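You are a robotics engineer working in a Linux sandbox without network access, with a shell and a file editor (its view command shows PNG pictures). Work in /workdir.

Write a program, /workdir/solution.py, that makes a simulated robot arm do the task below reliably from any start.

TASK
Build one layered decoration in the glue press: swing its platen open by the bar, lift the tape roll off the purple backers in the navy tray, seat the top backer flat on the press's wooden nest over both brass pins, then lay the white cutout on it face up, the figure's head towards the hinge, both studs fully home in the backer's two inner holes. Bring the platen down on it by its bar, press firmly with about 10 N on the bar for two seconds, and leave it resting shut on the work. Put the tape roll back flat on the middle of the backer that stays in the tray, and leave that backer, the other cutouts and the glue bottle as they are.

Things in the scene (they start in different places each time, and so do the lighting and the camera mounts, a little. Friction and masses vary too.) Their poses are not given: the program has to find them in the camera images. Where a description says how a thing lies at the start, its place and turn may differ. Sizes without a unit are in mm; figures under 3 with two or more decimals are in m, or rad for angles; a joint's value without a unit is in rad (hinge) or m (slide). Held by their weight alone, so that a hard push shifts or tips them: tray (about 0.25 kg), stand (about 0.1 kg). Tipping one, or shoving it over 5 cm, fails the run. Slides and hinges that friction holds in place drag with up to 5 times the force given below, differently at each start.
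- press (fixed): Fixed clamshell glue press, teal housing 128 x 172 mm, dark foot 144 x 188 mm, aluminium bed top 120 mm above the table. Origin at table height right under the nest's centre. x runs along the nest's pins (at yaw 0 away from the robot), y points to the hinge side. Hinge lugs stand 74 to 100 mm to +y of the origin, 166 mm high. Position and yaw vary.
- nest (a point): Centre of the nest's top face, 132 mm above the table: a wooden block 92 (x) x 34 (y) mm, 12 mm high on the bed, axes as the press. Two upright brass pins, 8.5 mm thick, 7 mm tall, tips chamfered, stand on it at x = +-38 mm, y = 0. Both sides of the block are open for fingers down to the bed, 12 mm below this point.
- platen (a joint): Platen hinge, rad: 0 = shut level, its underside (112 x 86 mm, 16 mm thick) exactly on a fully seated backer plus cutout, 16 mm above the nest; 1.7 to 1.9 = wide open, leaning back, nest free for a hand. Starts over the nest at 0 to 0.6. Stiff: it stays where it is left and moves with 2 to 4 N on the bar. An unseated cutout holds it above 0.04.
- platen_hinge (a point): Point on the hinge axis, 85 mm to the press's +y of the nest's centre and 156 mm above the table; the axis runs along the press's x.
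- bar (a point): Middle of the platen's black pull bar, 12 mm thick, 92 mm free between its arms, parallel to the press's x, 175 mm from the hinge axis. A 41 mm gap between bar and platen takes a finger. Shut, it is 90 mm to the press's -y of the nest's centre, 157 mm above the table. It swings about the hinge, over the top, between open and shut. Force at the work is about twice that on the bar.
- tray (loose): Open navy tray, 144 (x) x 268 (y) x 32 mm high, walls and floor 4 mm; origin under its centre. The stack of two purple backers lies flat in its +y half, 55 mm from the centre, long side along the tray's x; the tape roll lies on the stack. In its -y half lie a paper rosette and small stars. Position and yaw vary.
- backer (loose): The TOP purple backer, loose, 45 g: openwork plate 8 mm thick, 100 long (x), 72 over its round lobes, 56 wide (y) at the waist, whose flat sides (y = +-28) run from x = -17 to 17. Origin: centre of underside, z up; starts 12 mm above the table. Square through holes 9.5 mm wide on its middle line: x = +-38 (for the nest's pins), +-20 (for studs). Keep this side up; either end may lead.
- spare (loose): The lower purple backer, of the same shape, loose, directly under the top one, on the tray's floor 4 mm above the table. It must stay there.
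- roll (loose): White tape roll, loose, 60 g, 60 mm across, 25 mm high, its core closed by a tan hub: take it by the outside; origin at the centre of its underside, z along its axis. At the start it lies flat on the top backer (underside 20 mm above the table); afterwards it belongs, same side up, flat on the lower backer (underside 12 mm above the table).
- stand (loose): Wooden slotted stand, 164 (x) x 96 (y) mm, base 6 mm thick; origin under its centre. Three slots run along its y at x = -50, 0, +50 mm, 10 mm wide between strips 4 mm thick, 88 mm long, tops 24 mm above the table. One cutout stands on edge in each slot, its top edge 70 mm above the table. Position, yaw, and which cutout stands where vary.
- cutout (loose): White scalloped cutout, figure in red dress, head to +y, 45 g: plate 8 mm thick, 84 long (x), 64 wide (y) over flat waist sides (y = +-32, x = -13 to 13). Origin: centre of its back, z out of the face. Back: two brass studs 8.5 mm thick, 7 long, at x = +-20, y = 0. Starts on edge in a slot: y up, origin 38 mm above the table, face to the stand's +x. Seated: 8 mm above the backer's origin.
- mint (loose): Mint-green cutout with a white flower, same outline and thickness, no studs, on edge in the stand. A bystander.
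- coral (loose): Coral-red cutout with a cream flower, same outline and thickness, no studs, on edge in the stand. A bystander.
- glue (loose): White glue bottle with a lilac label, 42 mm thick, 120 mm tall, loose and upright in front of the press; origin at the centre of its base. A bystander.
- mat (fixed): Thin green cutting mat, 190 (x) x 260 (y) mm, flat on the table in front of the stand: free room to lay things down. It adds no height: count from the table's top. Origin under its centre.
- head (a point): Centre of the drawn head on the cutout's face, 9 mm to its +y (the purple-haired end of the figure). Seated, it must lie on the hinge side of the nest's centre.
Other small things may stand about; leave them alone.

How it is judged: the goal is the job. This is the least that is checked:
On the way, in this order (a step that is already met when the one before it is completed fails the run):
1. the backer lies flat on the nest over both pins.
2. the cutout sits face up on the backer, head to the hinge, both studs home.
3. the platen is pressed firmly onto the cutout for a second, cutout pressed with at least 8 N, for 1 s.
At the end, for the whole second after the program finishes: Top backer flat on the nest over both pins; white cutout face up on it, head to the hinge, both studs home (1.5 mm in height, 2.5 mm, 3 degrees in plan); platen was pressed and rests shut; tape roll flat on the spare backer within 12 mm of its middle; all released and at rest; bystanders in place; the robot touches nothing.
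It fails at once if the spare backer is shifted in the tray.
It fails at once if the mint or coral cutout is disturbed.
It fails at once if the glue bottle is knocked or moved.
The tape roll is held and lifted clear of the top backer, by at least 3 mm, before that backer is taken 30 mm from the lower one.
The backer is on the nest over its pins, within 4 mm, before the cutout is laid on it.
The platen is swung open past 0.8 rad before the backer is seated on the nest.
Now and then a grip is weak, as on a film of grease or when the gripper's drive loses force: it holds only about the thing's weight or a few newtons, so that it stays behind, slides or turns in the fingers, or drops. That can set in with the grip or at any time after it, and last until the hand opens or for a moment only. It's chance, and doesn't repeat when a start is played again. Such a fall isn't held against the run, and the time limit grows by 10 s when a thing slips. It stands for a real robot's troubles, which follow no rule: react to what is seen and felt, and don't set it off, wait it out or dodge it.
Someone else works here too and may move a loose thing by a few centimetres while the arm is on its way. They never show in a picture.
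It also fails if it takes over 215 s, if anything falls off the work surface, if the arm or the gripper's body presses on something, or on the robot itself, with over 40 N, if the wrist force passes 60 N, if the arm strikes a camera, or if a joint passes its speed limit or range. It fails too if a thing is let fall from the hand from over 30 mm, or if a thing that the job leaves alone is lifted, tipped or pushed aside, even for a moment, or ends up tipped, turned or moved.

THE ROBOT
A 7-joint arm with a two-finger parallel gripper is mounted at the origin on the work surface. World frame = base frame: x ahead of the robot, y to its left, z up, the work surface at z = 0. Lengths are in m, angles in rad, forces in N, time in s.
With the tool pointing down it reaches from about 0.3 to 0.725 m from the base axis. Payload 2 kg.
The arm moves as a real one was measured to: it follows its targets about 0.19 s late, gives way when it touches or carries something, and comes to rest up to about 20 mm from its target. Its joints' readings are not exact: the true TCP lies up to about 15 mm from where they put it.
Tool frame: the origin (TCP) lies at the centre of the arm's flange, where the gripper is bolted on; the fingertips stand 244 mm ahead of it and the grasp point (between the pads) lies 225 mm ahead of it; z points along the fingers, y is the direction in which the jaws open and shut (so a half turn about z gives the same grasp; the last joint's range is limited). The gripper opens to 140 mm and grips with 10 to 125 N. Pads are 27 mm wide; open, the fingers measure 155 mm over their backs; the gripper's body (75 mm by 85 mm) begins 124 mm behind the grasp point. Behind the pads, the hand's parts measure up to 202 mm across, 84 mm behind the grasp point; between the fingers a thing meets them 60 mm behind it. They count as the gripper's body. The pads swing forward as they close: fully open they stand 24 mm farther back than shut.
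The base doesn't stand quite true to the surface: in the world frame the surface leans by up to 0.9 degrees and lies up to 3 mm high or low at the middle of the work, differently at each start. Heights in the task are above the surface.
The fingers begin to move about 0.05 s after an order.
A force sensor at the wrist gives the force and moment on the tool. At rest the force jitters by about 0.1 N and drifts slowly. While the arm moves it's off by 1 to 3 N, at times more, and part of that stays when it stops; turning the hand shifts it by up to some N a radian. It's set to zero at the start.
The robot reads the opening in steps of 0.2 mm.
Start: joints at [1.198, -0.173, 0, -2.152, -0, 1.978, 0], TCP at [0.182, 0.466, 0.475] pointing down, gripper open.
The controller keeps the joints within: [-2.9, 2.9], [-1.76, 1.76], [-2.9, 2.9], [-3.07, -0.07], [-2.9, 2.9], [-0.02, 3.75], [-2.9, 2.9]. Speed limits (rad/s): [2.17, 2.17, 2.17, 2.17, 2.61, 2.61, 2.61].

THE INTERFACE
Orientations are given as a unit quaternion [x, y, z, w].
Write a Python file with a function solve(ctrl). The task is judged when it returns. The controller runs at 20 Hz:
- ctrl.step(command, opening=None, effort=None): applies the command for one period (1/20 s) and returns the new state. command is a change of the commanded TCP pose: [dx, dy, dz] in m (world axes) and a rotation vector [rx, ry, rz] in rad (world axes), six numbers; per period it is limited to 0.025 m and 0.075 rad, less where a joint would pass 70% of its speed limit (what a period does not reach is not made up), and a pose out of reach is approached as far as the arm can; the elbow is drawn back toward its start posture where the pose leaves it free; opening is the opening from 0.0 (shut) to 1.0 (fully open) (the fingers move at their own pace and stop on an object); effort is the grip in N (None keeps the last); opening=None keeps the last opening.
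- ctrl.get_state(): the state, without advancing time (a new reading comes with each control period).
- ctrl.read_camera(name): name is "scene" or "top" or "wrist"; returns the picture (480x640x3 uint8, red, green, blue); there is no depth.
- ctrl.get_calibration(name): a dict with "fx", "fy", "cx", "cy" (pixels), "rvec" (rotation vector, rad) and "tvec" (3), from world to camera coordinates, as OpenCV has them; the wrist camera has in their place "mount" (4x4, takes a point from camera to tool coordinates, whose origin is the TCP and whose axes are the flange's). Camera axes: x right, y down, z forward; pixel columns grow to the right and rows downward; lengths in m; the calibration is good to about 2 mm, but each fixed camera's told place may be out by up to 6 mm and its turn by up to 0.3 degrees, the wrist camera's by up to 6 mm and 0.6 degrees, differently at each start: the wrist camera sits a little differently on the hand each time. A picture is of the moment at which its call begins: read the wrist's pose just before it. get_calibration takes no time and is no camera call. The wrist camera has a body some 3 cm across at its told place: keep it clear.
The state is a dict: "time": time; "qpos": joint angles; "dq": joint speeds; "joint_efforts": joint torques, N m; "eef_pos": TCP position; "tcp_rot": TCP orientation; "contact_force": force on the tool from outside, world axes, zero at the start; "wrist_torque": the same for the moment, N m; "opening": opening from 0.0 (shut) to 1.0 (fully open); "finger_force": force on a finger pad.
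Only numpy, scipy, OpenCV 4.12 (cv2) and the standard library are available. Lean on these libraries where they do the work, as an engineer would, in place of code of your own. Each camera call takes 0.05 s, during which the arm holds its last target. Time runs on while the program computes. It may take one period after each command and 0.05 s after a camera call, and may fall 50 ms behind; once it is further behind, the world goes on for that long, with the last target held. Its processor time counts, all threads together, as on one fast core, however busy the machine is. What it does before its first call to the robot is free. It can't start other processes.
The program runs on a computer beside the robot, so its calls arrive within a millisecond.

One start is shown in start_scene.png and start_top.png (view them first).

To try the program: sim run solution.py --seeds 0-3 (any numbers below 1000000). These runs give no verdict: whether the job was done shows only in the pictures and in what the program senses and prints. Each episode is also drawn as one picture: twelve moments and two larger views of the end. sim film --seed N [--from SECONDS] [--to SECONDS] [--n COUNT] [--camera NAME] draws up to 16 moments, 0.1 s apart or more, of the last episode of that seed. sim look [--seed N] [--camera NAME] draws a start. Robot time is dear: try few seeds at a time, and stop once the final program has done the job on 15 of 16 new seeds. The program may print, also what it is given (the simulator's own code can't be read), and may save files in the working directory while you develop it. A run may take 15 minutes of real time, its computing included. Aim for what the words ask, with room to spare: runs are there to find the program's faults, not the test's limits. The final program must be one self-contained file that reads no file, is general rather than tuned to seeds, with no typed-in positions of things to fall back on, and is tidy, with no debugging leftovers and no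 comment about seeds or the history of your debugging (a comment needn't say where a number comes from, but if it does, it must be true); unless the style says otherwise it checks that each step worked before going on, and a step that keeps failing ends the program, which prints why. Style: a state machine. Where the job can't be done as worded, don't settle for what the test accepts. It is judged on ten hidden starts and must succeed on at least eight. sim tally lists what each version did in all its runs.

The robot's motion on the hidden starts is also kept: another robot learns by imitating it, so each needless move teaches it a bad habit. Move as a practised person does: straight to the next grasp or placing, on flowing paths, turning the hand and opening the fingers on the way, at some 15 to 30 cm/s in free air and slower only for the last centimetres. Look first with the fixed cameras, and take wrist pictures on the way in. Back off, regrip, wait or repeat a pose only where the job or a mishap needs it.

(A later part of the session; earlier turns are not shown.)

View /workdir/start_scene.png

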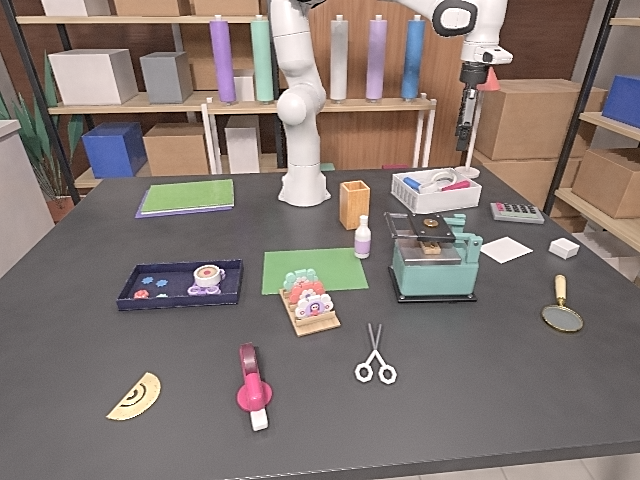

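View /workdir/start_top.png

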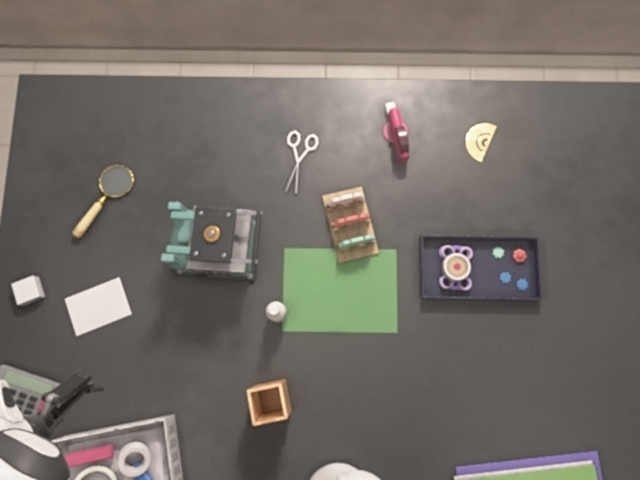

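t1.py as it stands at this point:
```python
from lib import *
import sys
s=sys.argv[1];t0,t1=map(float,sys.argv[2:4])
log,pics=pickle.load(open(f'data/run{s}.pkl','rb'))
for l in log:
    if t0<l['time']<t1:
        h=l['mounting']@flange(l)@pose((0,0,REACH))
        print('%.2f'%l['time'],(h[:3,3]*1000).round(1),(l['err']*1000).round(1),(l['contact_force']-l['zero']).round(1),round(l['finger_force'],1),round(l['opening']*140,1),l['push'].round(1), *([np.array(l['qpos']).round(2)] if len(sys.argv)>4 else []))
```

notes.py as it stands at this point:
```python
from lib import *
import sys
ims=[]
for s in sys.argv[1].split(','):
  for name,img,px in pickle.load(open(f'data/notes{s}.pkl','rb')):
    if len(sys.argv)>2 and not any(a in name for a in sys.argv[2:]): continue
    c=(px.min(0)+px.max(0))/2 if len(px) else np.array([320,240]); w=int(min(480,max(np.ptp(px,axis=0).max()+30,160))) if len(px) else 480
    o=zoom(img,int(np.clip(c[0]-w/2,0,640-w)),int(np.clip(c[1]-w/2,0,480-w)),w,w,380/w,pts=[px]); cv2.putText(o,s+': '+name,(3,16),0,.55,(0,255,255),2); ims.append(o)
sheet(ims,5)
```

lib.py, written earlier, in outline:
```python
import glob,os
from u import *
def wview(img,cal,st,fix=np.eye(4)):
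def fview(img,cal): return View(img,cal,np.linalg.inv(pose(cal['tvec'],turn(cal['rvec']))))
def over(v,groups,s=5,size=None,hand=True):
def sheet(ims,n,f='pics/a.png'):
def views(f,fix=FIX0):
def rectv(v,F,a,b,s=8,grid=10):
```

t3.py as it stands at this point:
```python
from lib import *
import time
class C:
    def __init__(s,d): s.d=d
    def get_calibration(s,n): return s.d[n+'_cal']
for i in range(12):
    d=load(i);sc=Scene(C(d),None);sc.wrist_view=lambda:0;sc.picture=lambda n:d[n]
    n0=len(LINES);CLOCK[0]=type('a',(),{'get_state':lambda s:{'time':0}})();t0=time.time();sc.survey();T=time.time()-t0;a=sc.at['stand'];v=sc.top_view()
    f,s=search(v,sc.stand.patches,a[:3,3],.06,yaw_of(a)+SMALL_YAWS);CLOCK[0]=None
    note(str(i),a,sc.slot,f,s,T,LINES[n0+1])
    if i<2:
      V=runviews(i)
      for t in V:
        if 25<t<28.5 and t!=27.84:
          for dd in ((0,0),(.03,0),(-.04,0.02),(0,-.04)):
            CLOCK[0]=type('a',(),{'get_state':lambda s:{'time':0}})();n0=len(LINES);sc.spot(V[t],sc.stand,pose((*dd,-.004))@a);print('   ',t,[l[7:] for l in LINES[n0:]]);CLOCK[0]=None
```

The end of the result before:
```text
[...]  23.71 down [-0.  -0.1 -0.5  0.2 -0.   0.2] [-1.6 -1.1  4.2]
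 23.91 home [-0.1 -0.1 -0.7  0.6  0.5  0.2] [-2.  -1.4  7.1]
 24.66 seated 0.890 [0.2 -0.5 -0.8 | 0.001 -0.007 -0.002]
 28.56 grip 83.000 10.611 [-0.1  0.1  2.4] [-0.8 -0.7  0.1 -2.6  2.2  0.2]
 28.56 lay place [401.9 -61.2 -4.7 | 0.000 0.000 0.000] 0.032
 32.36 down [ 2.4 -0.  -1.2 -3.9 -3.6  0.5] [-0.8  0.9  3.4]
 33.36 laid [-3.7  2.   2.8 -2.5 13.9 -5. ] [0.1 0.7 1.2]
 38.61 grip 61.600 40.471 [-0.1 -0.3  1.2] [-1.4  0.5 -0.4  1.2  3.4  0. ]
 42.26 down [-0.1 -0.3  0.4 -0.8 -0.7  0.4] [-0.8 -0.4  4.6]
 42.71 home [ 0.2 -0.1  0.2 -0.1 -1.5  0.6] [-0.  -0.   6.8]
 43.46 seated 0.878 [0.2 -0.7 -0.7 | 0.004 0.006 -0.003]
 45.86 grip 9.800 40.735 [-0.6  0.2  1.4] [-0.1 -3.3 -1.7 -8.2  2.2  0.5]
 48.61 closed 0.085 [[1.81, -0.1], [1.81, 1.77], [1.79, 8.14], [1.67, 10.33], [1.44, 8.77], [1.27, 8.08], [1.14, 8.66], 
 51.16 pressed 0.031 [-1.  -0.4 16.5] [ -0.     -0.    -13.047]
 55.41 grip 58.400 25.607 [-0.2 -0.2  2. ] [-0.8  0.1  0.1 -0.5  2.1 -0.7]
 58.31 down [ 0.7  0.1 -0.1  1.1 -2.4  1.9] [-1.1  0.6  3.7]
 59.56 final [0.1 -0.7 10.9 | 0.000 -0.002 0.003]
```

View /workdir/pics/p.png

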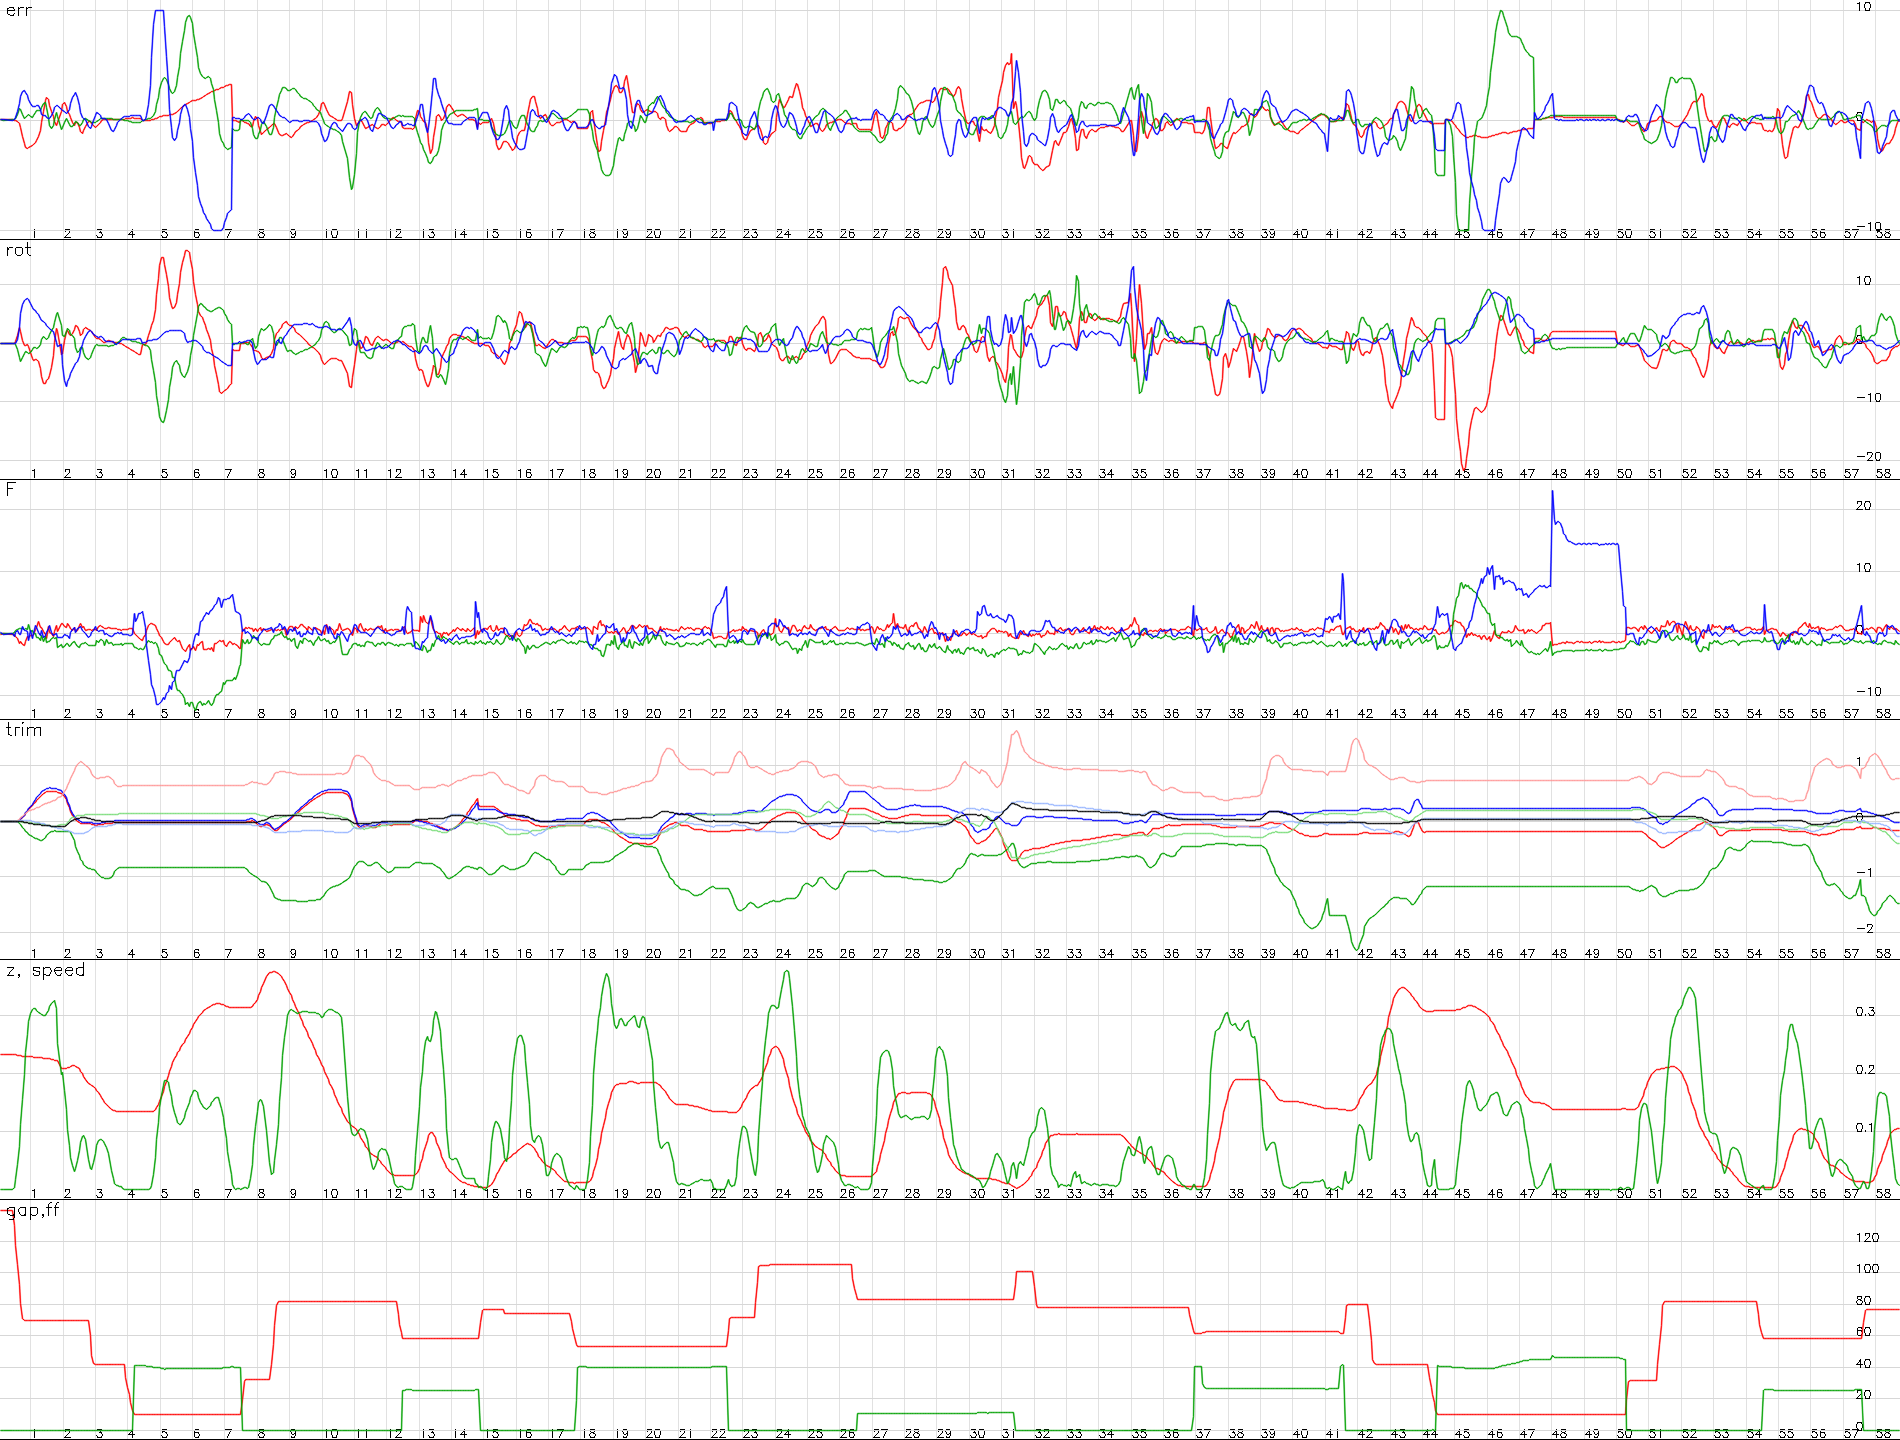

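```bash
cd /workdir && for s in 6 7 8 9; do grep -E 'held|lying|roll place|lay place' data/log$s.txt | cut -c1-120 | grep -vE '^ (5|6)[0-9]\.'; echo; done; python3 t1.py 6 36.8 37.6 | cut -c1-130;  python3 t1.py 6 40.9 41.7 | cut -c1-130; python3 notes.py 6 lying held seated nest
```

View /workdir/pics/a.png

View /workdir/pics/film_28_6.png

```text
 12.70 roll place [384.8 -97.9 8.3 | -3.141 -0.003 0.005] 0.010
 20.15 held 0.862 [-0.4 0.1 -4.8 | 0.002 -0.007 0.004]
 20.80 held 0.764 [-0.1 -0.1 -5.5 | 0.001 -0.014 0.003]
 21.15 held 0.780 [0.1 -0.1 -5.8 | 0.002 -0.014 0.004]
 26.75 lay place [418.7 -2.5 -3.0 | 0.000 0.000 0.600] 0.008
 34.82 lying 0.894 [409.3 -2.6 3.2 | -0.008 0.006 0.575]
 35.72 lying 0.878 [410.3 -0.1 3.9 | -0.010 0.007 0.576]
 36.32 lying 0.878 [410.2 0.7 2.9 | -0.011 0.006 0.576]
 38.92 held 0.805 [-0.2 0.1 -3.4 | 0.001 0.000 0.001]
 39.52 held 0.775 [0.0 0.0 -4.1 | 0.001 -0.003 -0.000]
 39.87 held 0.805 [0.2 0.0 -4.7 | 0.002 -0.003 0.001]

 12.24 roll place [475.0 45.6 8.4 | -3.140 -0.004 -0.494] 0.042
 20.64 held 0.867 [-0.4 0.2 -4.6 | -0.001 -0.005 0.003]
 21.34 held 0.825 [-0.3 0.0 -5.1 | -0.001 -0.008 0.001]
 21.69 held 0.832 [-0.2 0.1 -5.6 | -0.000 -0.011 0.003]
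 27.34 lay place [419.6 -44.2 -1.2 | 0.000 0.000 0.000] 0.031
 35.36 lying 0.878 [414.3 -42.7 4.6 | -0.013 -0.007 -0.015]
 36.21 lying 0.874 [415.7 -41.1 4.8 | -0.011 -0.014 -0.012]
 36.81 lying 0.857 [415.7 -40.6 3.9 | -0.004 -0.018 -0.012]
 39.31 held 0.756 [-0.5 0.2 -3.3 | 0.002 0.001 0.002]
 39.91 held 0.773 [-0.3 0.1 -4.1 | 0.004 -0.001 0.001]
 40.26 held 0.767 [-0.3 0.1 -4.5 | 0.004 0.000 0.002]

 12.82 roll place [507.0 91.8 8.4 | -3.139 -0.003 -0.955] 0.044
 22.29 held 0.835 [-0.6 -0.5 -4.4 | -0.006 -0.002 0.006]
 22.94 held 0.836 [0.0 -0.6 -5.7 | -0.004 -0.007 0.005]
 23.29 held 0.803 [0.1 -0.6 -6.2 | -0.002 -0.005 0.004]
 29.14 held 0.779 [-0.5 -0.5 -4.4 | 0.001 -0.001 0.004]
 29.74 held 0.824 [-0.4 -0.6 -4.3 | 0.001 -0.010 0.005]
 30.09 held 0.800 [-0.5 -0.5 -4.5 | 0.003 -0.009 0.004]
 36.05 lay place [395.8 -23.9 -2.9 | 0.000 0.000 0.000] 0.034
 44.00 lying 0.855 [391.7 -20.8 4.0 | -0.023 0.003 -0.030]
 44.90 lying 0.856 [392.7 -19.9 5.3 | -0.017 0.012 -0.034]
 45.50 lying 0.841 [392.7 -19.8 4.4 | 0.001 0.011 -0.032]
 47.85 held 0.806 [-0.9 -0.4 -3.1 | -0.001 0.003 -0.004]
 48.45 held 0.753 [-0.7 -0.4 -3.9 | -0.001 0.001 -0.002]
 48.80 held 0.753 [-0.8 -0.5 -3.5 | -0.002 0.002 -0.004]

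 13.35 roll place [483.2 26.0 8.3 | -3.141 -0.004 0.193] 0.045
 21.66 held 0.934 [-0.1 0.6 -4.4 | -0.001 0.005 0.003]
 22.31 held 0.871 [0.3 0.5 -5.2 | -0.001 0.001 -0.001]
 22.66 held 0.895 [0.3 0.4 -5.3 | -0.002 -0.001 -0.000]
 28.56 lay place [401.9 -61.2 -4.7 | 0.000 0.000 0.000] 0.032
 36.61 lying 0.899 [396.7 -58.1 1.8 | 0.017 0.008 -0.008]
 37.46 lying 0.862 [398.0 -56.6 1.9 | 0.023 0.010 -0.008]
 38.06 lying 0.832 [398.0 -56.0 1.7 | 0.020 0.010 -0.006]
 40.36 held 0.840 [-0.3 0.4 -3.5 | -0.000 0.003 0.000]
 40.96 held 0.811 [-0.3 0.3 -3.6 | -0.002 0.001 -0.002]
 41.31 held 0.864 [-0.2 0.3 -3.9 | -0.002 0.003 0.001]

36.82 [410.5   0.7   5.8] [-0.3 -0.   0.3  0.2  0.4 -0. ] [ 0.2 -0.1  0. ] 0.0 73.2 [0. 0. 0.]
36.87 [410.5   0.7   5.8] [-0.4  0.   0.3  0.2  0.5 -0. ] [ 0.1 -0.1 -0.2] 0.0 68.2 [0. 0. 0.]
36.92 [410.5   0.7   5.7] [-0.4  0.   0.4  0.2  0.5 -0.1] [-1.2  0.1  4.4] 8.7 63.4 [0. 0. 0.]
36.97 [411.3   0.7   6.3] [-1.1 -0.  -0.2 -0.1  2.7 -0.1] [0.3 0.1 0.6] 40.4 61.6 [0. 0. 0.]
37.02 [411.3   0.7   6.2] [-1.1 -0.  -0.1 -0.1  2.8 -0.1] [-0.1 -0.3  2.8] 40.7 61.6 [0. 0. 0.]
37.07 [411.3   0.7   6.2] [-1.2 -0.  -0.1 -0.1  2.8 -0.1] [-0.1 -0.1  1.5] 40.6 61.6 [0. 0. 0.]
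37.12 [411.3   0.7   6.3] [-1.2 -0.  -0.1 -0.1  2.8 -0.2] [ 0.2 -0.2  1.1] 40.5 61.6 [0. 0. 0.]
37.17 [411.4   0.7   6.3] [-1.2 -0.  -0.2 -0.1  2.9 -0.1] [-0.   0.1  0.9] 40.5 61.6 [0. 0. 0.]
37.22 [411.4   0.7   6.3] [-1.2  0.  -0.2 -0.   2.9 -0.1] [-0.1 -0.1 -0.7] 29.8 62.2 [0. 0. 0.]
37.27 [411.1   0.7   6.6] [-0.9  0.  -0.1  0.1  2.1 -0.2] [-0.  -0.2 -1.6] 27.0 62.2 [0. 0. 0.]
37.32 [410.    0.8   8. ] [ 0.2 -0.1 -0.  -0.1 -0.5 -0.3] [ 0.2 -0.5 -2.2] 26.3 62.5 [0. 0. 0.]
37.37 [409.1   1.1  11.4] [ 1.1 -0.4 -0.1 -0.9 -2.5 -0.5] [-0.2 -0.3 -3.2] 26.2 62.5 [0. 0. 0.]
37.42 [409.    1.7  17.5] [ 1.2 -1.  -0.5 -2.2 -3.  -0.7] [-0.5 -0.5 -3. ] 26.2 62.5 [0. 0. 0.]
37.47 [409.9   2.3  26.2] [ 0.2 -1.6 -1.1 -3.9 -1.9 -0.9] [-0.6 -0.2 -2.2] 26.2 62.5 [0. 0. 0.]
37.52 [411.3   3.   37.3] [-1.1 -2.3 -1.6 -5.9 -0.3 -1. ] [-0.4  0.3 -1.9] 26.2 62.5 [0. 0. 0.]
37.57 [412.3   3.6  50. ] [-2.2 -2.9 -1.7 -7.7  0.9 -1.3] [-0.1  0.5 -1.2] 26.2 62.5 [0. 0. 0.]
40.92 [505.4 309.6 141.7] [ 0.5  0.5 -1.1 -0.7  1.2  0.1] [0.2 0.4 0.2] 26.2 62.5 [0. 0. 0.]
40.97 [505.5 309.7 140.8] [ 0.5  0.5 -1.2 -0.7  1.4 -0.1] [0.1 0.1 1.8] 26.1 62.5 [0. 0. 0.]
41.02 [505.6 309.7 140.5] [ 0.3  0.4 -1.9 -0.8  1.8 -0. ] [-0.2 -0.1  3.1] 26.1 62.5 [0. 0. 0.]
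41.07 [505.7 309.8 140.4] [ 0.2  0.3 -2.9 -0.9  2.2  0. ] [-0.2 -0.3  2.9] 26.0 62.5 [0. 0. 0.]
41.12 [505.8 309.9 140.4] [-0.1 -0.1  0.1 -0.1  0.3 -0. ] [-0.2 -0.2  3.4] 26.1 62.5 [-0. -0. -2.]
41.17 [505.9 309.9 140.1] [-0.2 -0.1  0.2 -0.4  0.8 -0. ] [ 0.2 -0.1  3.2] 26.3 62.5 [-0.  -0.  -2.8]
41.22 [505.9 309.9 140. ] [-0.2 -0.1  0.1 -0.5  0.8 -0. ] [ 0.2 -0.2  2.4] 26.3 62.5 [-0.  -0.  -3.6]
41.27 [505.9 309.9 140. ] [-0.2 -0.1  0.  -0.6  0.6 -0. ] [ 0.  -0.3  3.4] 26.4 62.5 [-0.  -0.  -4.4]
41.32 [505.8 309.9 139.9] [-0.1 -0.1  0.1 -0.6  0.5  0. ] [0.6 0.1 3.4] 26.3 62.5 [-0.  -0.  -5.2]
41.37 [505.8 309.9 139.8] [-0.1 -0.1  0.2 -0.8  0.4 -0. ] [0.7 0.4 3.6] 26.2 62.5 [-0. -0. -6.]
41.42 [505.6 309.9 139.4] [ 0.1 -0.   0.4 -0.9  0.3  0. ] [0.7 0.6 3.9] 26.2 62.5 [-0.  -0.  -6.8]
41.47 [505.5 309.9 139.2] [ 0.2 -0.1  0.2 -1.1  0.4 -0. ] [0.9 0.4 2.9] 40.6 61.6 [-0.  -0.  -7.6]
41.52 [505.5 309.9 139.1] [ 0.2 -0.1  0.1 -1.   0.3 -0. ] [-0.6 -0.3 10.3] 41.5 61.6 [-0.  -0.  -8.4]
41.57 [505.5 309.9 139.1] [-0.  0.  0.  0.  0.  0.] [-0.7 -0.1  8.9] 41.3 61.6 [0. 0. 0.]
41.62 [504.6 309.4 137.9] [ 0.8  0.4  1.2  1.1 -2.1  0. ] [0.1 0.2 0.5] 0.0 71.6 [0. 0. 0.]
41.67 [504.  309.  136.5] [ 1.5  0.9  2.6  2.  -3.5 -0.1] [ 0.3 -0.3 -0.3] 0.0 79.1 [0. 0. 0.]
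```

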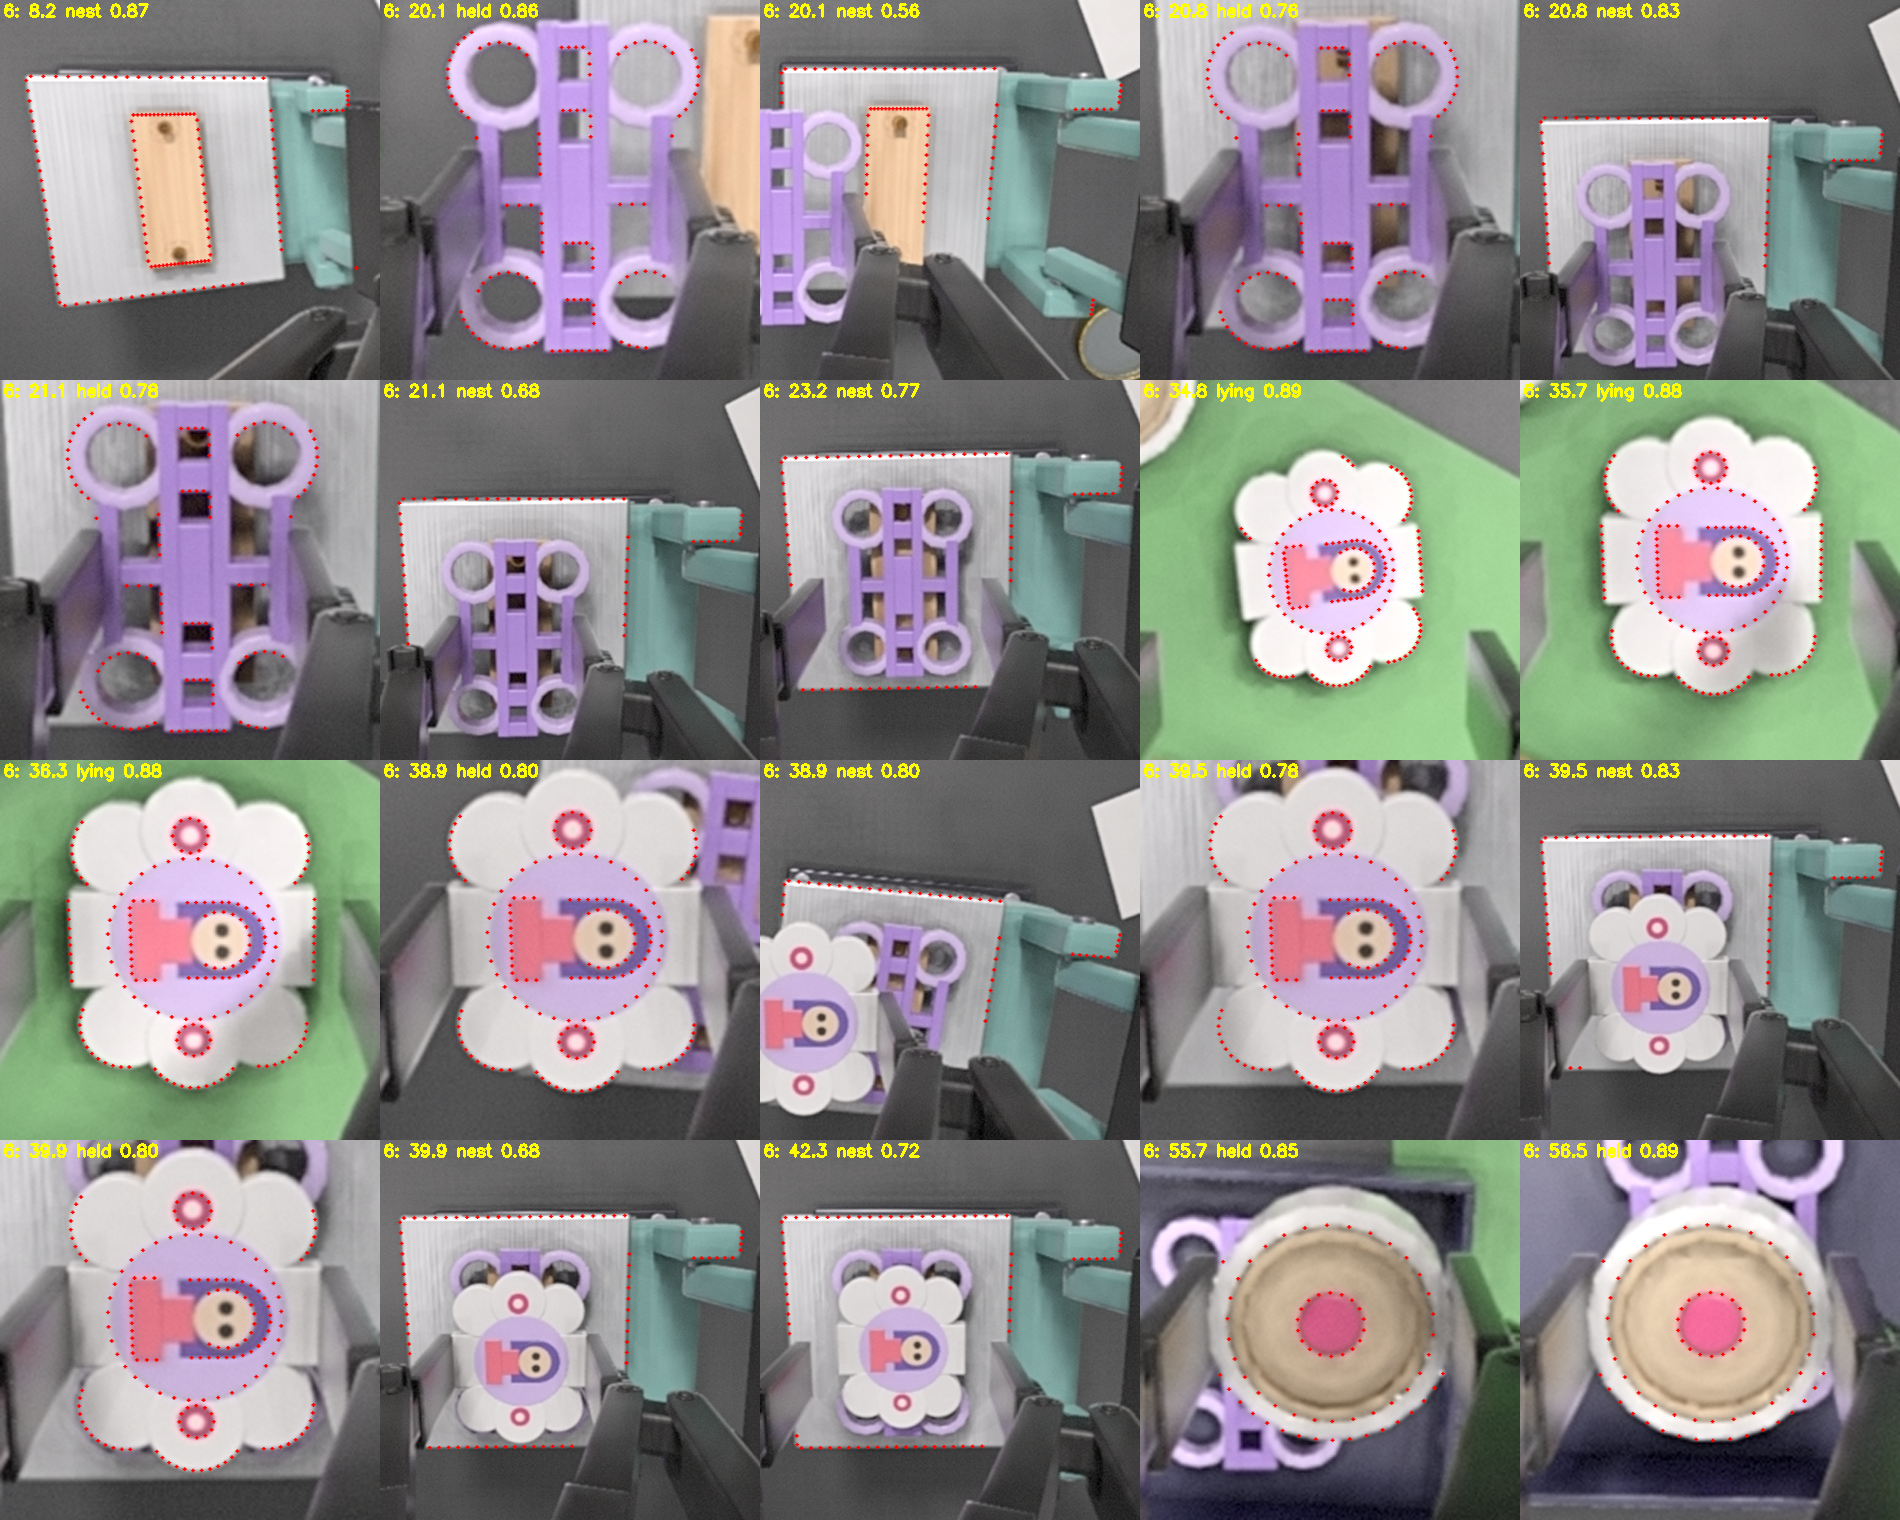

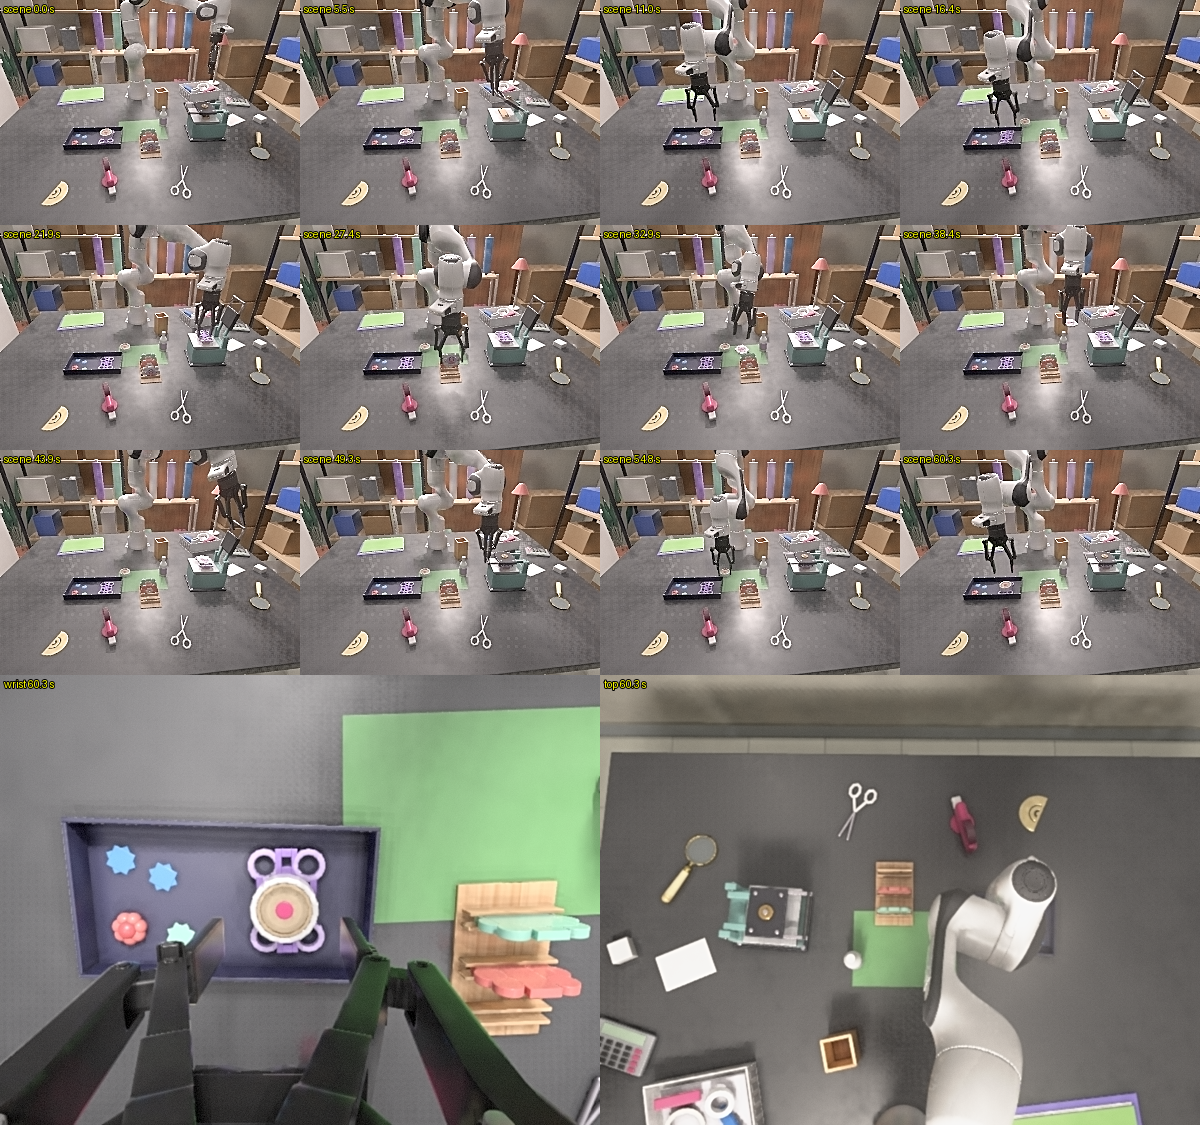

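```bash
cd /workdir && cat > t3.py <<'E'
from lib import *
import re
def P(line):
    m=re.search(r'\[(\S+) (\S+) (\S+) \| (\S+) (\S+) (\S+)\]',line);x=list(map(float,m.groups()));return pose(np.array(x[:3])/1000,Rotation.from_euler('xyz',x[3:]).as_matrix())
G=dict(near=line((-66.25,-62,-12),(-66.25,55,-12),-X,22),far=line((66.25,-62,-12),(66.25,55,-12),X,22),front=line((-64,-64.25,-12),(64,-64.25,-12),-Y,22),back=BED_BACK,
 nn=line((-45.05,-15,0),(-45.05,15,0),-X,10),nf=line((45.05,-15,0),(45.05,15,0),X,10),nl=line((-42,-16.5,0),(42,-16.5,0),-Y,14),nr=line((-42,16.5,0),(42,16.5,0),Y,14),
 lo=line((-61,78,34),(-61,95,34),-X,6),li=line((-47.7,78,34),(-47.7,95,34),X,6),lb=line((-51,98.3,34),(-59,98.3,34),Y,4),Li=line((47.7,78,34),(47.7,95,34),-X,6),Lo=line((61,78,34),(61,95,34),X,6),Lb=line((51,98.3,34),(59,98.3,34),Y,4))
print(' '*14+''.join('%11s'%k for k in G))
for s in (6,7,8,9):
    V=runviews(s)
    for l in open(f'data/log{s}.txt'):
        if ' nest ' in l:
            t=float(l.split()[0]);v=V[min(V,key=lambda x:abs(x-t+.05))];p=P(l);o=''
            for k,e in G.items():
                e=e.placed(p);px=v.project(e.points);n=v.project(e.points+e.outward*1e-3)-px;sc=np.linalg.norm(n,axis=1);n/=sc[:,None];keep=v.shows(px)
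                if keep.sum()<3: o+=' '*11;continue
                g,st=find_edges(v,px[keep],n[keep],3,None);o+='%7.2f/%3d'%(np.median(g/sc[keep]),np.median(st))
            print(s,'%5.1f'%t,l.split()[2],o)
E
python3 t3.py
```

```text
                     near        far      front       back         nn         nf         nl         nr         lo         li         lb         Li         Lo         Lb
6   8.2 0.869    0.61/ 65   0.47/ 53  -0.32/ 43   0.07/ 37   1.29/ 17   0.80/ 44   0.20/ 15   0.64/ 37   0.92/ 31   0.51/ 32   0.47/ 30   1.42/ 22                      
6  20.1 0.564    0.17/ 57   0.51/ 35  -0.86/  7  -0.57/ 25   1.66/ 25              0.87/ 17   0.48/ 19   1.17/ 29   0.18/ 29   0.13/ 37  -0.71/ 19              0.38/ 19
6  20.8 0.825   -0.01/ 64  -0.09/  9   0.02/ 40  -0.40/ 32  -0.11/ 14  -1.20/  7  -0.79/ 17   0.25/ 11   1.44/ 35  -0.17/ 27   0.18/ 25                                 
6  21.1 0.677    0.00/ 56  -0.47/ 10   0.05/ 40  -0.60/ 30  -0.40/ 18   1.06/ 13  -0.13/ 14   0.09/  8   1.40/ 44  -0.14/ 25  -0.06/ 23                                 
6  23.2 0.769    0.34/ 59   0.33/ 35  -0.06/ 44  -1.05/ 32   0.22/  2   0.36/ 14   1.01/ 22   0.08/ 27   1.19/ 43  -0.07/ 25  -0.17/ 24                                 
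6  38.9 0.800    0.16/ 57   1.68/ 31  -0.03/  2  -0.46/ 27  -0.21/  1   0.05/  2  -0.14/  2   0.83/ 15   1.61/ 31  -0.04/ 29   0.49/ 29                                 
6  39.5 0.828    0.03/ 59   1.59/ 32  -0.11/ 42  -0.28/ 32   0.60/  3  -0.75/  1   0.32/  2  -0.28/  4   1.43/ 40  -0.13/ 27   0.64/ 25                                 
6  39.9 0.675    0.43/ 60   0.43/ 33  -0.01/ 42  -1.10/ 32   0.61/  4  -0.67/  2   0.22/  2   0.25/  4   1.27/ 38  -0.01/ 27  -0.11/ 24                                 
6  42.3 0.722    0.48/ 68   0.17/ 37  -0.11/ 43  -1.13/ 31   0.18/  7   0.67/ 27   0.88/  5  -0.26/  4   1.31/ 41   0.04/ 30  -0.24/ 27                                 
7   7.8 0.845    0.68/ 47   0.39/ 70  -0.78/ 39   0.44/ 48   0.96/ 38   0.01/ 12  -0.53/ 14   0.22/ 17   0.36/ 18   0.27/ 29  -1.08/  8                                 
7  20.6 0.728   -0.06/ 39   1.51/  3  -0.02/ 11  -0.09/ 42   0.57/ 35              0.41/ 29   0.51/  9   0.96/ 20   1.12/ 18   0.67/  9                                 
7  21.3 0.774    0.09/ 25  -0.02/ 36   0.00/ 35   0.03/ 45   1.17/ 18   0.40/ 14   0.35/ 22  -0.02/ 14   0.35/ 14   0.09/ 17   0.62/  6                                 
7  21.7 0.823    0.15/ 23   1.48/ 55  -0.05/ 33  -0.01/ 46   1.36/ 19   0.59/ 45   0.31/ 23  -0.10/ 10   0.50/ 17   0.17/ 18   0.44/  6                                 
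7  23.7 0.684    0.20/ 34   0.30/ 63  -0.32/ 36  -0.61/ 49   0.22/  2   0.58/ 22   0.41/ 27  -0.09/ 27   0.19/ 13   0.55/ 12  -0.45/  5                                 
7  39.3 0.755    0.06/ 30   0.01/ 65  -0.27/  2  -0.02/ 42  -0.85/  7             -0.48/ 36   0.95/ 16  -0.27/ 17   0.52/ 12  -0.32/  7                                 
7  39.9 0.781    0.04/ 28   0.43/  5   0.08/ 35  -0.06/ 47   0.18/  5  -1.03/  2   0.06/  4   0.14/  5   0.88/ 14   0.88/ 19  -0.40/  6                                 
7  40.3 0.707    0.13/ 30   0.13/ 58  -0.77/ 35  -0.20/ 43   0.20/  3  -0.54/  1   0.52/  3   0.41/  3   0.18/ 12  -0.06/ 18  -0.30/  4                                 
7  42.4 0.756    0.32/ 33   0.06/ 63  -0.18/ 34  -0.97/ 47   0.28/ 22   0.94/ 17  -0.09/  5  -0.01/  4   0.77/ 16   0.19/ 15  -0.76/  4                                 
8   8.2 0.906    0.21/ 52   0.41/ 71  -0.76/ 37   1.27/ 50   0.09/ 11   0.82/ 19  -0.29/ 10   1.01/ 45   0.49/ 28   1.08/ 25   0.10/ 22   0.47/ 11                      
8  22.3 0.798    0.08/ 33   0.55/ 43  -0.13/  6   0.31/ 36   0.36/ 16              1.13/ 10   0.41/ 17   0.29/ 20   1.04/ 23  -0.67/ 15   0.14/ 10              0.08/ 17
8  22.9 0.719    0.32/ 40  -0.05/ 21   0.17/ 37   0.37/ 34   0.24/ 20   1.58/  8   0.16/ 23  -0.17/ 16   0.78/ 24   0.42/ 22  -0.43/ 15                                 
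8  23.3 0.677    0.60/ 42   0.63/ 46   0.07/ 38   0.24/ 33  -0.66/  2   0.64/ 22   0.32/ 38  -0.50/ 10   1.13/ 22   0.14/ 23  -0.64/ 14                                 
8  25.3 0.821    0.13/ 47   0.37/ 54  -0.09/ 40  -0.14/ 42  -0.75/  3  -0.73/ 17   0.65/ 21   0.15/ 15   0.84/ 23   0.40/ 23  -1.22/ 14                                 
8  29.1 0.847   -0.02/ 34  -0.01/ 50   0.02/ 36   0.32/ 41   0.21/  2  -0.30/ 19   0.42/ 33   0.01/ 10   1.26/ 20   0.18/ 21   0.03/ 14                                 
8  29.7 0.790    0.13/ 51  -0.79/  8   0.09/ 39   0.28/ 36   1.39/  5   1.14/  7   0.26/ 25  -0.02/ 11   1.47/ 16   0.10/ 26  -0.33/ 14                                 
8  30.1 0.839    0.09/ 38  -0.09/ 54   0.03/ 36   0.26/ 32   0.71/  3   0.25/ 15   0.30/ 51  -0.20/ 10   1.30/ 20   0.11/ 22  -0.28/ 16                                 
8  32.3 0.649    1.52/ 52   0.14/ 55  -0.04/ 39   0.05/ 43   0.29/  2   1.19/ 14   0.12/ 20   0.37/ 15   0.86/ 23   0.11/ 26  -0.84/ 16                                 
8  47.9 0.877    0.06/ 29   0.26/ 58   0.20/  3   0.34/ 37  -0.25/  3             -0.05/  2   0.61/ 11   0.81/ 14   0.29/ 23  -0.23/ 16                                 
8  48.5 0.781    0.11/ 45   0.17/ 55   0.13/ 39   0.30/ 38  -0.06/  3   0.39/  4  -0.40/  2   0.07/  4   1.17/ 25   0.19/ 20  -0.29/ 14                                 
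8  48.8 0.781    0.06/ 46  -0.09/ 50   0.12/ 37   0.32/ 33   0.86/  4   0.09/  2  -0.63/  2   0.22/  3   1.13/ 18   0.09/ 20  -0.38/ 15                                 
8  51.0 0.692    1.01/ 44   0.23/ 54   0.13/ 40   0.29/ 41  -0.61/  6   0.11/  2  -0.31/  7  -0.54/  7   1.28/ 24   0.03/ 23  -0.39/ 15                                 
9   8.9 0.839    0.00/ 32   0.53/ 48   0.49/ 39   0.25/ 22   1.42/ 16   0.55/ 22   0.53/ 34   0.65/ 28   0.89/ 24   0.13/ 27   0.12/ 30  -0.12/ 18                      
9  21.7 0.657   -0.16/ 46  -1.52/ 24   0.51/ 14   0.40/  8   1.45/  7              0.35/  8  -0.01/ 10  -0.65/ 23   0.36/ 20  -0.11/ 14                                 
9  22.3 0.823   -0.09/ 32   0.16/ 22  -0.13/ 31  -0.22/ 17   0.65/  9  -0.11/  3  -0.20/ 13   0.01/  8  -0.90/ 15   0.27/ 20   0.23/ 15                                 
9  22.7 0.770   -0.20/ 31   0.10/ 32  -0.17/ 33  -0.10/ 18   1.00/ 11  -0.24/ 10   0.37/  9   0.07/ 10  -0.96/ 17  -0.22/ 17  -0.00/ 15                                 
9  24.7 0.883   -0.17/ 33  -0.18/ 30  -0.05/ 36  -0.26/ 20  -0.53/  1   1.17/ 17   0.82/ 12   0.31/ 12   0.30/ 15  -0.11/ 16   0.18/ 15                                 
9  40.4 0.771   -0.15/ 32              0.15/ 10   0.39/ 12   0.24/  3              0.38/  6   0.82/ 20  -0.69/ 18   0.32/ 17  -0.04/ 20                                 
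9  41.0 0.812   -0.15/ 33  -0.36/ 29  -0.08/ 32  -0.25/ 18   0.07/  1  -0.34/  1  -0.20/  3  -0.37/  6  -0.83/ 18   0.05/ 22   0.22/ 14                                 
9  41.3 0.803   -0.25/ 32  -0.32/ 26   0.11/ 33  -0.12/ 17  -0.32/  3   0.10/  2  -0.41/  4   0.36/  3  -0.57/ 19  -0.02/ 21   0.48/ 15                                 
9  43.5 0.911   -0.22/ 31   0.25/ 23  -0.06/ 35  -0.42/ 16  -0.07/  4   0.11/ 14  -0.20/  7   0.13/  5  -0.75/ 14   0.15/ 22  -0.03/ 14
```

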